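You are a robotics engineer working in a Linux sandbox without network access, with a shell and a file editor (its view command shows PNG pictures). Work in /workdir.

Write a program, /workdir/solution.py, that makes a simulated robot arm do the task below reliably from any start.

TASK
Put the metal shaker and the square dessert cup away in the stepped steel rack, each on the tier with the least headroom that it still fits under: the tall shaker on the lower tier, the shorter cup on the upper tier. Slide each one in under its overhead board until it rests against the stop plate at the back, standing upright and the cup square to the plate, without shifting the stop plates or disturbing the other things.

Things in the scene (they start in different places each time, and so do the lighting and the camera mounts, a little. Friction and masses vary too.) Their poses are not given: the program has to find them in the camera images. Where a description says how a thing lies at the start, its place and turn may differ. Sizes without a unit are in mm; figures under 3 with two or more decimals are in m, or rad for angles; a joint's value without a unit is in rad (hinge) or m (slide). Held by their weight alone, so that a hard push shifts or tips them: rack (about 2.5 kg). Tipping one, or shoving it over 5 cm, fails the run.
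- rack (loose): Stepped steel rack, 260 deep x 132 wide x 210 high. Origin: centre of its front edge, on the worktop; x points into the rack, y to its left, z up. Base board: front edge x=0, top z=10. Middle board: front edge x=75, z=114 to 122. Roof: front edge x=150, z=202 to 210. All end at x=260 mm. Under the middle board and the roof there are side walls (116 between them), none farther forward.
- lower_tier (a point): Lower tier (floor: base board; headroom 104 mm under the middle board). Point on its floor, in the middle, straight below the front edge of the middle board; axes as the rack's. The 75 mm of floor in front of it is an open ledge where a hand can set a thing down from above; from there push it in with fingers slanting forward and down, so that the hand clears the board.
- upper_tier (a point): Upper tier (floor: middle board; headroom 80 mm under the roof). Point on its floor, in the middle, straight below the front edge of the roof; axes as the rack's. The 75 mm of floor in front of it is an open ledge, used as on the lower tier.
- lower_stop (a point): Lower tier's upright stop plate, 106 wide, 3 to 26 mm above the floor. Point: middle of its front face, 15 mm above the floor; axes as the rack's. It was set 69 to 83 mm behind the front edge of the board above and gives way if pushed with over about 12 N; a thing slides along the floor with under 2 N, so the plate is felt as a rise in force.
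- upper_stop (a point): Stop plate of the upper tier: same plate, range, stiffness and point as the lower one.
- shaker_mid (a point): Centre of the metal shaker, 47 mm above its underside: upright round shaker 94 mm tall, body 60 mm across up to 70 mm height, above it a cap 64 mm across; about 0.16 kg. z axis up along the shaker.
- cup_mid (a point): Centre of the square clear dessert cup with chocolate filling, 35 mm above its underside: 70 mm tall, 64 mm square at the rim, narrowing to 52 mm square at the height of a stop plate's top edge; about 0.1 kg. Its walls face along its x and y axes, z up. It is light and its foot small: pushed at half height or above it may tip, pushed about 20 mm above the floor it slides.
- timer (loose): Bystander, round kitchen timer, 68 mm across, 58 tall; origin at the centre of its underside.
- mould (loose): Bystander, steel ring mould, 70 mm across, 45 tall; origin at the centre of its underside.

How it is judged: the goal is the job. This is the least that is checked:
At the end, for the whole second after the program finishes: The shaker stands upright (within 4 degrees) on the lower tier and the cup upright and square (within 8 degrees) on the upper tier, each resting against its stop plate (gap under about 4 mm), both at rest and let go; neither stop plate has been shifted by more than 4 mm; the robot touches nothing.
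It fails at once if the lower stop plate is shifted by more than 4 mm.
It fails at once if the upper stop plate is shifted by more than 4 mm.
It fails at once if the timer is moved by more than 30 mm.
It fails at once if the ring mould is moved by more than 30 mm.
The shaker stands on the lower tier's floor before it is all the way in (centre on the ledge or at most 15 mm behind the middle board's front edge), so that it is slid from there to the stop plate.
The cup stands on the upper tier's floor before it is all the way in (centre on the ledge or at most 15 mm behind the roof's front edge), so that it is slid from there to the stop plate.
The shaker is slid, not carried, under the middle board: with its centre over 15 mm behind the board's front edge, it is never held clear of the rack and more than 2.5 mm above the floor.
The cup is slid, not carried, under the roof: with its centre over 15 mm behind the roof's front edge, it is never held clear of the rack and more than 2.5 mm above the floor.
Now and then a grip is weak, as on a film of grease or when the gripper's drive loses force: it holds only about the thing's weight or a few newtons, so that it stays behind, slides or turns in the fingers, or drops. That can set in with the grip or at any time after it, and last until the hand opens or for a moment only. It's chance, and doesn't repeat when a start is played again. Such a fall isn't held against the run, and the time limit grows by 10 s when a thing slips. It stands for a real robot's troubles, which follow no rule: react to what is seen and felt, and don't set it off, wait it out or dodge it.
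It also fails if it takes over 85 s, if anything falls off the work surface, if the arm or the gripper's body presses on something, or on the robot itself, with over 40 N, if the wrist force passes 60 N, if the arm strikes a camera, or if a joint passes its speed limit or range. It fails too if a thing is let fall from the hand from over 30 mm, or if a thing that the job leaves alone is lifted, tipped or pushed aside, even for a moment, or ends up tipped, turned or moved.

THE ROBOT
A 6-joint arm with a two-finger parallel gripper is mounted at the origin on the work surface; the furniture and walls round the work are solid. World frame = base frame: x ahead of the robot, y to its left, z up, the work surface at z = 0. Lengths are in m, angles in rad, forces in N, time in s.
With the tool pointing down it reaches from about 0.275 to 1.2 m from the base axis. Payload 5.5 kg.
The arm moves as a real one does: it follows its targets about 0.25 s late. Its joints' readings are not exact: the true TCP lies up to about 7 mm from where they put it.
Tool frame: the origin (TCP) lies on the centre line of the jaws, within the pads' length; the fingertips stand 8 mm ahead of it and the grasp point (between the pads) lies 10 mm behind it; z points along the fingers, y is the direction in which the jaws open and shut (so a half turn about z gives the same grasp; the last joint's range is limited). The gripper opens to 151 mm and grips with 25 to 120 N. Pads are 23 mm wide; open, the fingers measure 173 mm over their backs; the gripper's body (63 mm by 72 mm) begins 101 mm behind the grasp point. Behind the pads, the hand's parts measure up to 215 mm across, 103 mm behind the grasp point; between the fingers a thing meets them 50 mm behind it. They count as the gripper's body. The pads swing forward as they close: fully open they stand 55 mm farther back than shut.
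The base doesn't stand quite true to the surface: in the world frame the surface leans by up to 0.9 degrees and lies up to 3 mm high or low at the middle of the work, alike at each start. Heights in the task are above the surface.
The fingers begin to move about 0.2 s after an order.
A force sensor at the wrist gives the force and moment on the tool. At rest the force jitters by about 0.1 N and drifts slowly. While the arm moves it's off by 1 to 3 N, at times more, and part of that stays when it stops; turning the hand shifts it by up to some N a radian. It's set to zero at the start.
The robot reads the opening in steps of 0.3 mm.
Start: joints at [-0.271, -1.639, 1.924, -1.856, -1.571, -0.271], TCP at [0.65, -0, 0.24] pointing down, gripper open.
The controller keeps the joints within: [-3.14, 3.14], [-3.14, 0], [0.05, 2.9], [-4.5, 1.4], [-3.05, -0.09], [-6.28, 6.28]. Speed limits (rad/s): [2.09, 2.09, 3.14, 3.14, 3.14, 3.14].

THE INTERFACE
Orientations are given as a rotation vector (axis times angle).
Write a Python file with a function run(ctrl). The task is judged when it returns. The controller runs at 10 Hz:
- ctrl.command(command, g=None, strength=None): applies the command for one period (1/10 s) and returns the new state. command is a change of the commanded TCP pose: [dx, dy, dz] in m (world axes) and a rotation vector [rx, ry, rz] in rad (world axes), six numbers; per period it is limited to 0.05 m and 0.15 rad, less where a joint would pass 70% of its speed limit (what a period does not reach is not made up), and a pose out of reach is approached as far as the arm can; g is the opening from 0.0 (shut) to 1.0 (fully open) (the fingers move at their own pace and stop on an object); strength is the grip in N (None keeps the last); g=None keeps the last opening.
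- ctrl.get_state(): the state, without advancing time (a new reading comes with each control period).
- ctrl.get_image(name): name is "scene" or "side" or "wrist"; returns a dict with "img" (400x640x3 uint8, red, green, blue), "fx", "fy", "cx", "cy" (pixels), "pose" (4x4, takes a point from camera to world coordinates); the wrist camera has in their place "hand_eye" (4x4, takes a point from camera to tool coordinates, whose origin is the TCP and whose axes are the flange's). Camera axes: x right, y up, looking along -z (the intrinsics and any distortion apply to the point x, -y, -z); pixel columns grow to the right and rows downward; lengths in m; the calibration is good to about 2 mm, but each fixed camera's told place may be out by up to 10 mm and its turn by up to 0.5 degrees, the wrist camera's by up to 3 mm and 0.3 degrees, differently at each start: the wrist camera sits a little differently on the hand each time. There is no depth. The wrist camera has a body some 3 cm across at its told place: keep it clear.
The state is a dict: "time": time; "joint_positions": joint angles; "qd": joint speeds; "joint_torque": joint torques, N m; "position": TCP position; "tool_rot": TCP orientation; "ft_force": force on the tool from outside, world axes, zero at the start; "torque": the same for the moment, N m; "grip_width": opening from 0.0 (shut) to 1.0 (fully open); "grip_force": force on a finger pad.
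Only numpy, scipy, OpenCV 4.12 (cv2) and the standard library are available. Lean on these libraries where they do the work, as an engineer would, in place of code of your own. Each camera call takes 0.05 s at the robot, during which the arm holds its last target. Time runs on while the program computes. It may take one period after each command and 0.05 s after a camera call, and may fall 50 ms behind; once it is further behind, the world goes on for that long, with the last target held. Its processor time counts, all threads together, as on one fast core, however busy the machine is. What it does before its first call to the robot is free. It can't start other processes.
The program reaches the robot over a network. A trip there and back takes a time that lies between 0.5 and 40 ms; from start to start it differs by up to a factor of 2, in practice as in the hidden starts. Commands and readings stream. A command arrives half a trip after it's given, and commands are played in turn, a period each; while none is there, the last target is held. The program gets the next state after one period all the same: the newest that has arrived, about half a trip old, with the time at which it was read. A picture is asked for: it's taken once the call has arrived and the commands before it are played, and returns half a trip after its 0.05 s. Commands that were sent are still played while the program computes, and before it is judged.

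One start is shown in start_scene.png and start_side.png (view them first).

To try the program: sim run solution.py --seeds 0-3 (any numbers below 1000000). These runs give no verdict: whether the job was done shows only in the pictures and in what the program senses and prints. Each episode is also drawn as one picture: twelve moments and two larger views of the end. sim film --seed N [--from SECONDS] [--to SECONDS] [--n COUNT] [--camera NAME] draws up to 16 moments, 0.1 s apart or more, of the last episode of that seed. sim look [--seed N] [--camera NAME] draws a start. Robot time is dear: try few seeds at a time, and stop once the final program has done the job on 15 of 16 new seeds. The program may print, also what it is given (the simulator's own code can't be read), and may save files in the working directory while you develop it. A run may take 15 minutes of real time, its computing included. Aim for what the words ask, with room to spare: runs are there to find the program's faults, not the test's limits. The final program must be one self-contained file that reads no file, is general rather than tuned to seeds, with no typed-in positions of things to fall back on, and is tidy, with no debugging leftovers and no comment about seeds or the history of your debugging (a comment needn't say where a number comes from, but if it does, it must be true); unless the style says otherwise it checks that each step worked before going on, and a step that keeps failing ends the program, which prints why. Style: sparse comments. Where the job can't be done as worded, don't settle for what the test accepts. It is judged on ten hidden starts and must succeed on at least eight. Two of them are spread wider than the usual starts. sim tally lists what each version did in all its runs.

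View /workdir/start_scene.png

View /workdir/start_side.png

```bash
cd /workdir; ls -la; sim --help; sim run --help; sim look --help; sim film --help; nproc; python3 -V
```

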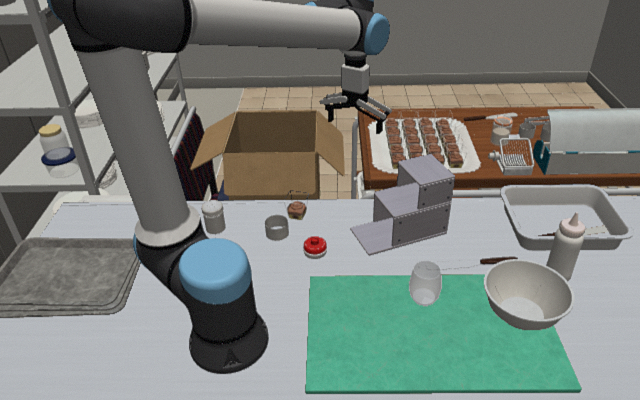

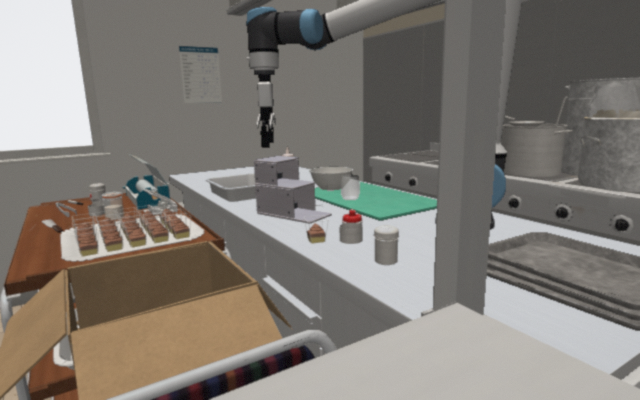

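```text
total 748
drwxr-xr-x  3 agent agent   4096 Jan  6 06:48 .
drwxr-xr-x 23 root  root    4096 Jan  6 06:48 ..
drwxr-xr-x  2 agent agent   4096 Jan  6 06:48 pics
-rw-r--r--  1 agent agent 416701 Jan  1  1970 start_scene.png
-rw-r--r--  1 agent agent 332104 Jan  1  1970 start_side.png
usage: sim [-h] {run,look,film,tally} ...

positional arguments:
  {run,look,film,tally}

options:
  -h, --help            show this help message and exit
usage: sim run [-h] [--seeds SEEDS] [--film] program

positional arguments:
  program

options:
  -h, --help     show this help message and exit
  --seeds SEEDS
  --film
usage: sim look [-h] [--seed SEED] [--camera CAMERA]

options:
  -h, --help       show this help message and exit
  --seed SEED
  --camera CAMERA
usage: sim film [-h] [--seed SEED] [--from START] [--to STOP] [--n N]
                [--camera CAMERA]

options:
  -h, --help       show this help message and exit
  --seed SEED
  --from START
  --to STOP
  --n N
  --camera CAMERA
4
Python 3.13.15
```

```bash
cd /workdir; for s in 0 1 2 3; do for c in scene side wrist; do sim look --seed $s --camera $c; done; done; ls pics; python3 -c "import scipy,cv2,numpy;print(scipy.__version__,cv2.__version__,numpy.__version__)"; pip list 2>/dev/null
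```

```text
picture: /workdir/pics/look_1.png
picture: /workdir/pics/look_2.png
picture: /workdir/pics/look_3.png
picture: /workdir/pics/look_4.png
picture: /workdir/pics/look_5.png
picture: /workdir/pics/look_6.png
picture: /workdir/pics/look_7.png
picture: /workdir/pics/look_8.png
picture: /workdir/pics/look_9.png
picture: /workdir/pics/look_10.png
picture: /workdir/pics/look_11.png
picture: /workdir/pics/look_12.png
look_1.png
look_10.png
look_11.png
look_12.png
look_2.png
look_3.png
look_4.png
look_5.png
look_6.png
look_7.png
look_8.png
look_9.png
1.16.1 4.12.0 2.3.5
```

```bash
cd /workdir; python3 -c "
import cv2,numpy as np
ims=[cv2.imread(f'pics/look_{i}.png') for i in range(1,13)]
print([i.shape for i in ims])
cv2.imwrite('m.png',np.vstack([np.hstack(ims[3*i:3*i+3]) for i in range(4)]))"
```

View /workdir/m.png

```text
[(400, 640, 3), (400, 640, 3), (400, 640, 3), (400, 640, 3), (400, 640, 3), (400, 640, 3), (400, 640, 3), (400, 640, 3), (400, 640, 3), (400, 640, 3), (400, 640, 3), (400, 640, 3)]
```

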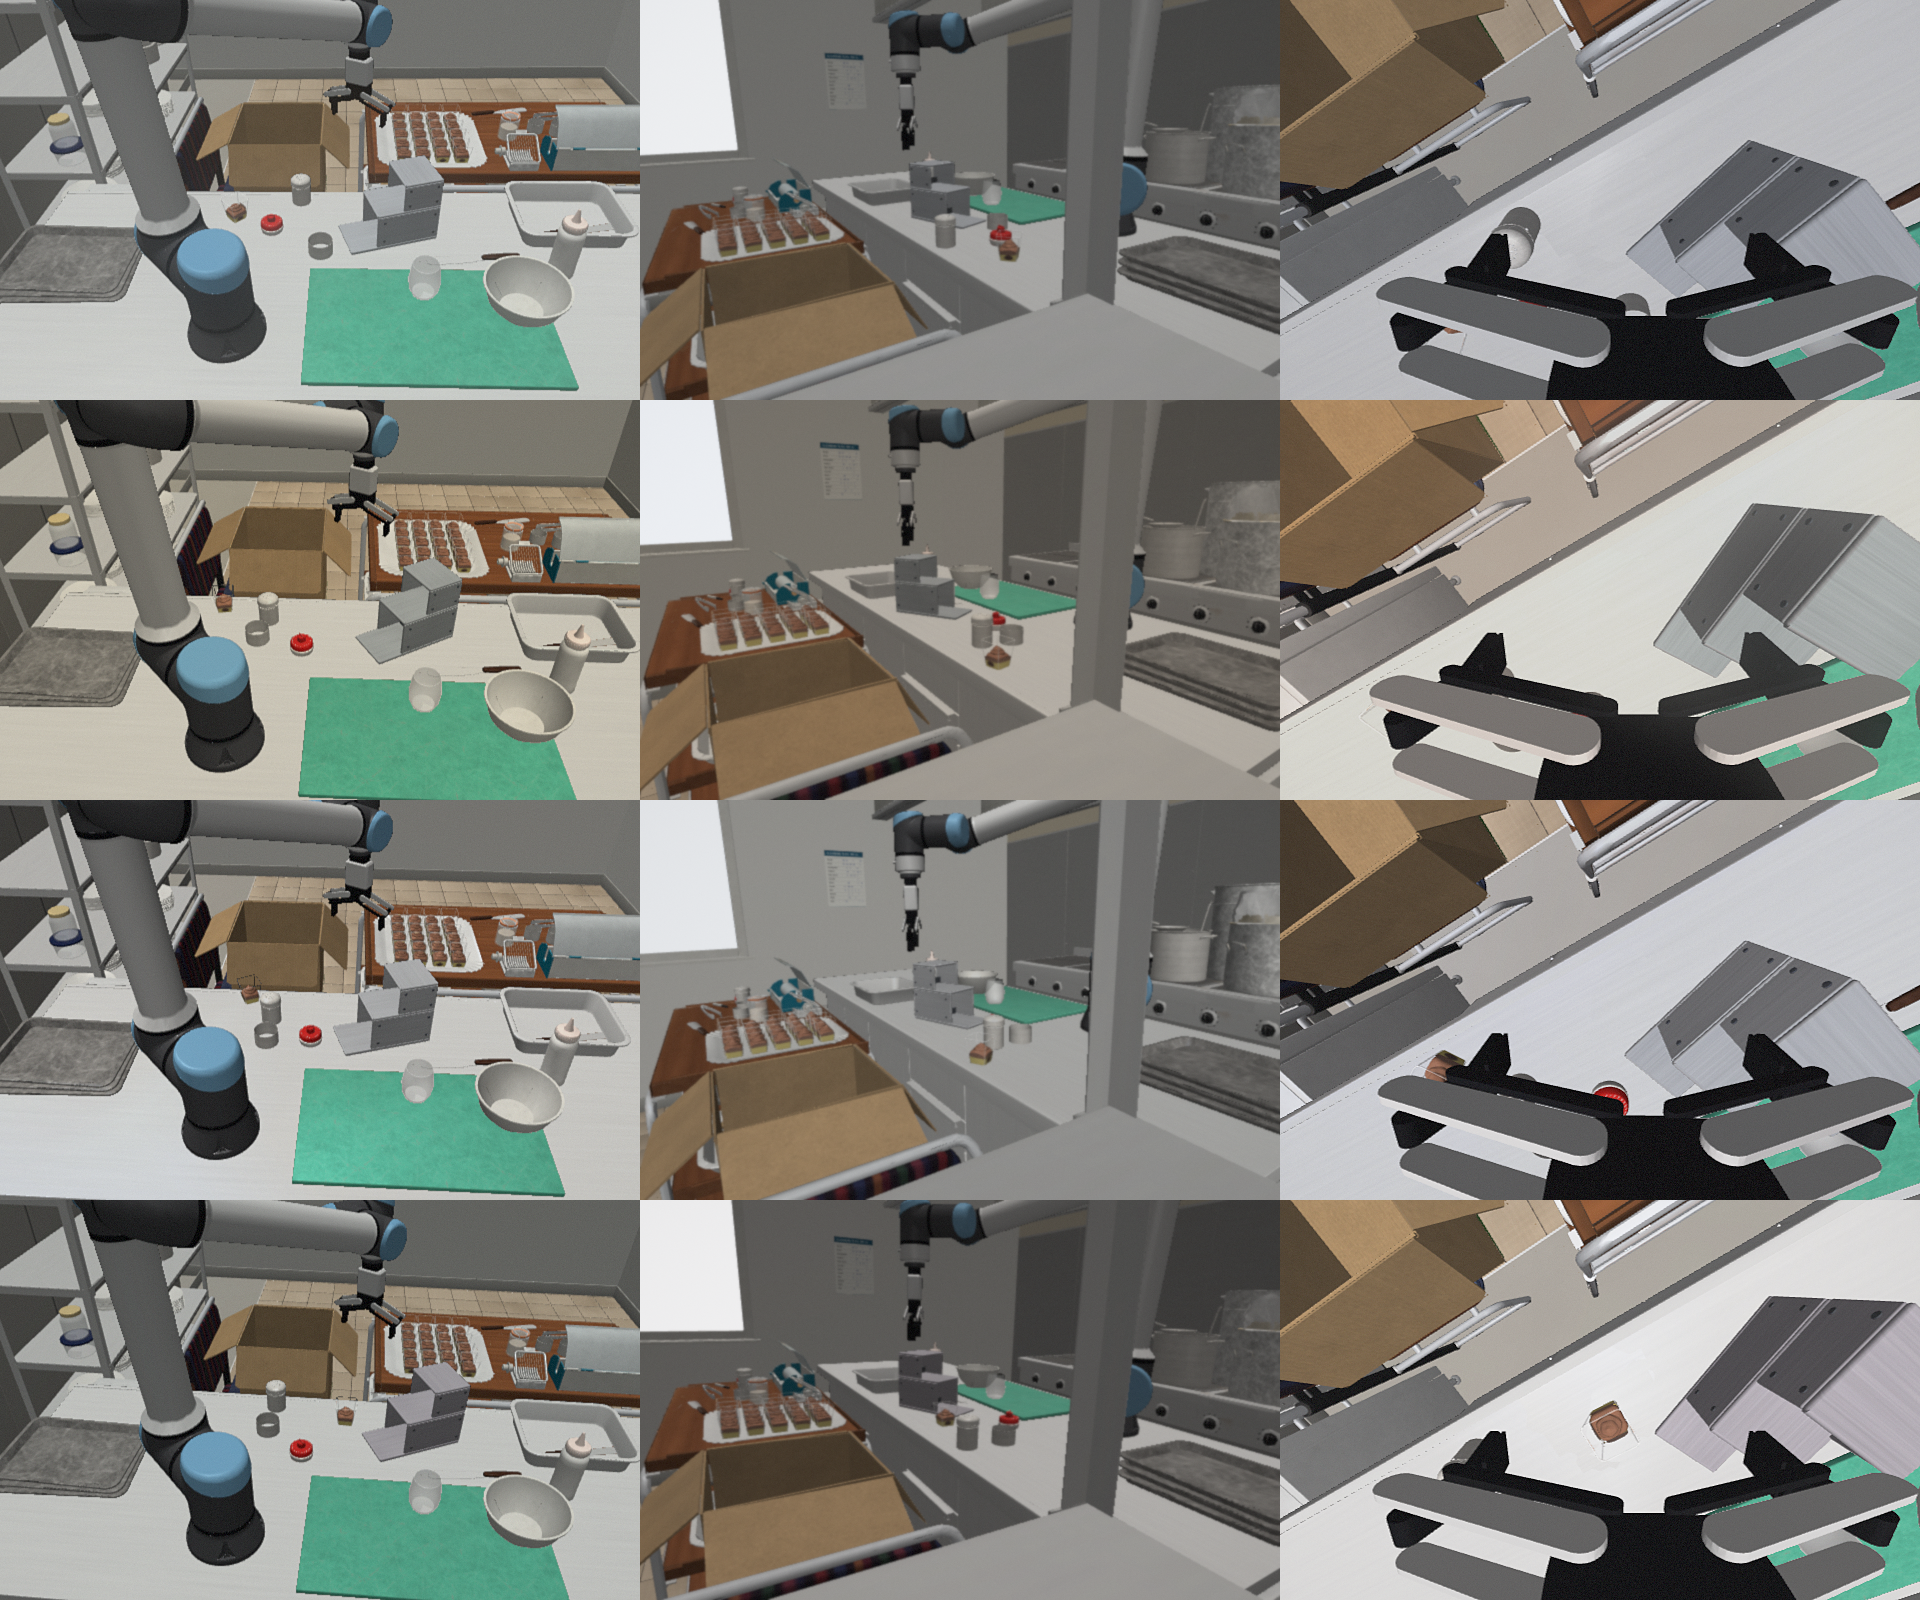

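```bash
cd /workdir; mkdir -p d; cat > p0.py <<'E'
import numpy as np, pickle
def run(ctrl):
    np.set_printoptions(precision=4,suppress=True)
    s=ctrl.get_state(); print(s)
    o={}
    for n in ['scene','side','wrist']:
        im=ctrl.get_image(n); o[n]=im
        print(n,{k:v for k,v in im.items() if k!='img'})
    o['s']=s
    for i in range(25):
        s=ctrl.command([0]*6,g=0.0); print(round(s['time'],2),s['grip_width'],s['grip_force'],s['position'],s['ft_force'])
    o['w2']=ctrl.get_image('wrist');o['sc2']=ctrl.get_image('scene');o['si2']=ctrl.get_image('side')
    print([x for x in dir(ctrl) if not x.startswith('_')])
    pickle.dump(o,open('d/p0.pkl','wb'))
E
sim run p0.py --seeds 0; ls d pics
```

```text
seed 0: ran (4.2 s)
  peaks (forces smoothed over 0.04 s; joint_speed as a share of its limit): {'wrist_N': 0.22, 'joint_speed': 0.0}
  printed:
    {'time': 0.0, 'joint_positions': array([-0.271 , -1.6387,  1.9242, -1.8563, -1.5708, -0.271 ]), 'qd': array([ 0.0008, -0.0001, -0.001 , -0.0007, -0.0006, -0.0006]), 'joint_torque': array([ -0.2536, -39.971 , -47.1899,  -4.5575,  -0.005 ,   0.01  ]), 'position': array([ 0.65, -0.  ,  0.24]), 'tool_rot': array([-3.1416, -0.    ,  0.    ]), 'ft_force': array([0., 0., 0.]), 'torque': array([-0.    , -0.0005,  0.0003]), 'grip_force': 0.0, 'grip_width': 0.9990716180371354}
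    scene {'fx': 537.3085357270791, 'fy': 537.3085357270791, 'cx': 323.41042199044557, 'cy': 196.76784981895645, 'pose': array([[ 0.528 ,  0.521 , -0.6706, -0.5909],
           [-0.8485,  0.2901, -0.4427, -0.6883],
           [-0.0362,  0.8027,  0.5952,  1.0493],
           [ 0.    ,  0.    ,  0.    ,  1.    ]])}
    side {'fx': 411.93086122976916, 'fy': 411.93086122976916, 'cx': 321.39734000126487, 'cy': 199.54597672346884, 'pose': array([[-0.9998, -0.0066,  0.0182,  0.5074],
           [ 0.0192, -0.2104,  0.9774,  1.322 ],
           [-0.0026,  0.9776,  0.2105,  0.3825],
           [ 0.    ,  0.    ,  0.    ,  1.    ]])}
    wrist {'fx': 299.46421372883657, 'fy': 299.46421372883657, 'cx': 316.84939660175036, 'cy': 198.3216115527501, 'hand_eye': array([[ 0.0007,  0.9368,  0.35  ,  0.0954],
           [ 1.    , -0.0009,  0.0005, -0.0192],
           [ 0.0008,  0.35  , -0.9368, -0.2146],
           [ 0.    ,  0.    ,  0.    ,  1.    ]])}
    0.29 0.9990716180371354 0.0 [0.65 0.   0.24] [ 0.0827 -0.1425 -0.0468]
    0.39 0.9990716180371354 0.0 [0.65 0.   0.24] [ 0.0131  0.0077 -0.0177]
    0.49 0.9472679045092839 0.0 [0.65 0.   0.24] [-0.0433  0.0772 -0.1267]
    0.59 0.8584615384615386 0.0 [0.65 0.   0.24] [-0.1106  0.114  -0.1601]
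    0.69 0.7474535809018568 0.0 [ 0.65 -0.    0.24] [-0.1127 -0.0331 -0.0019]
    0.79 0.6179442970822282 0.0 [ 0.65 -0.    0.24] [ 0.0175  0.0319 -0.0849]
    0.89 0.497685676392573 0.0 [ 0.65 -0.    0.24] [ 0.0761 -0.086  -0.2044]
    0.99 0.3922281167108754 0.0 [ 0.65 -0.    0.24] [ 0.0408 -0.0135 -0.1875]
    1.09 0.28677055702917775 0.0 [ 0.65 -0.    0.24] [ 0.0572  0.0807 -0.1263]
    1.19 0.17946286472148543 0.0 [ 0.65 -0.    0.24] [-0.075  -0.0971 -0.0891]
    1.29 0.0740053050397878 0.0 [ 0.65 -0.    0.24] [ 0.0414 -0.0951 -0.1139]
    1.39 0.0 0.0 [ 0.65 -0.    0.24] [-0.1593 -0.0578 -0.036 ]
    1.49 0.0 0.0 [ 0.65 -0.    0.24] [-0.0035 -0.0675 -0.1114]
    1.59 -0.0 0.0 [ 0.65 -0.    0.24] [ 0.0427 -0.0625 -0.0048]
    1.69 0.0 0.0 [ 0.65 -0.    0.24] [ 0.043  -0.0037 -0.1536]
    1.79 0.0 0.0 [ 0.65 -0.    0.24] [ 0.0334  0.0845 -0.0937]
    1.89 0.0 0.0 [0.65 0.   0.24] [ 0.1196  0.0248 -0.0077]
    1.99 0.0 0.0 [ 0.65 -0.    0.24] [ 0.0545  0.1006 -0.0552]
    2.09 0.0 0.0 [ 0.65 -0.    0.24] [ 0.0948 -0.0839 -0.1475]
    2.19 0.0 0.0 [ 0.65 -0.    0.24] [-0.0554 -0.0583 -0.2188]
    2.29 0.0 0.0 [ 0.65 -0.    0.24] [-0.0787  0.1238 -0.1656]
    2.39 0.0 0.0 [ 0.65 -0.    0.24] [ 0.1327 -0.0013 -0.2802]
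    2.49 0.0 0.0 [ 0.65 -0.    0.24] [ 0.053  -0.0833 -0.1564]
    2.59 0.0 0.0 [ 0.65 -0.    0.24] [ 0.0485  0.0475 -0.1436]
    2.69 0.0 0.0 [ 0.65 -0.    0.24] [ 0.1024  0.0616 -0.1284]
    ['MotionError', 'command', 'get_image', 'get_state']
seed 0 drawn, picture: /workdir/pics/film_1_0.png
1 run
d:
p0.pkl

pics:
film_1_0.png
look_1.png
look_10.png
look_11.png
look_12.png
look_2.png
look_3.png
look_4.png
look_5.png
look_6.png
look_7.png
look_8.png
look_9.png
```

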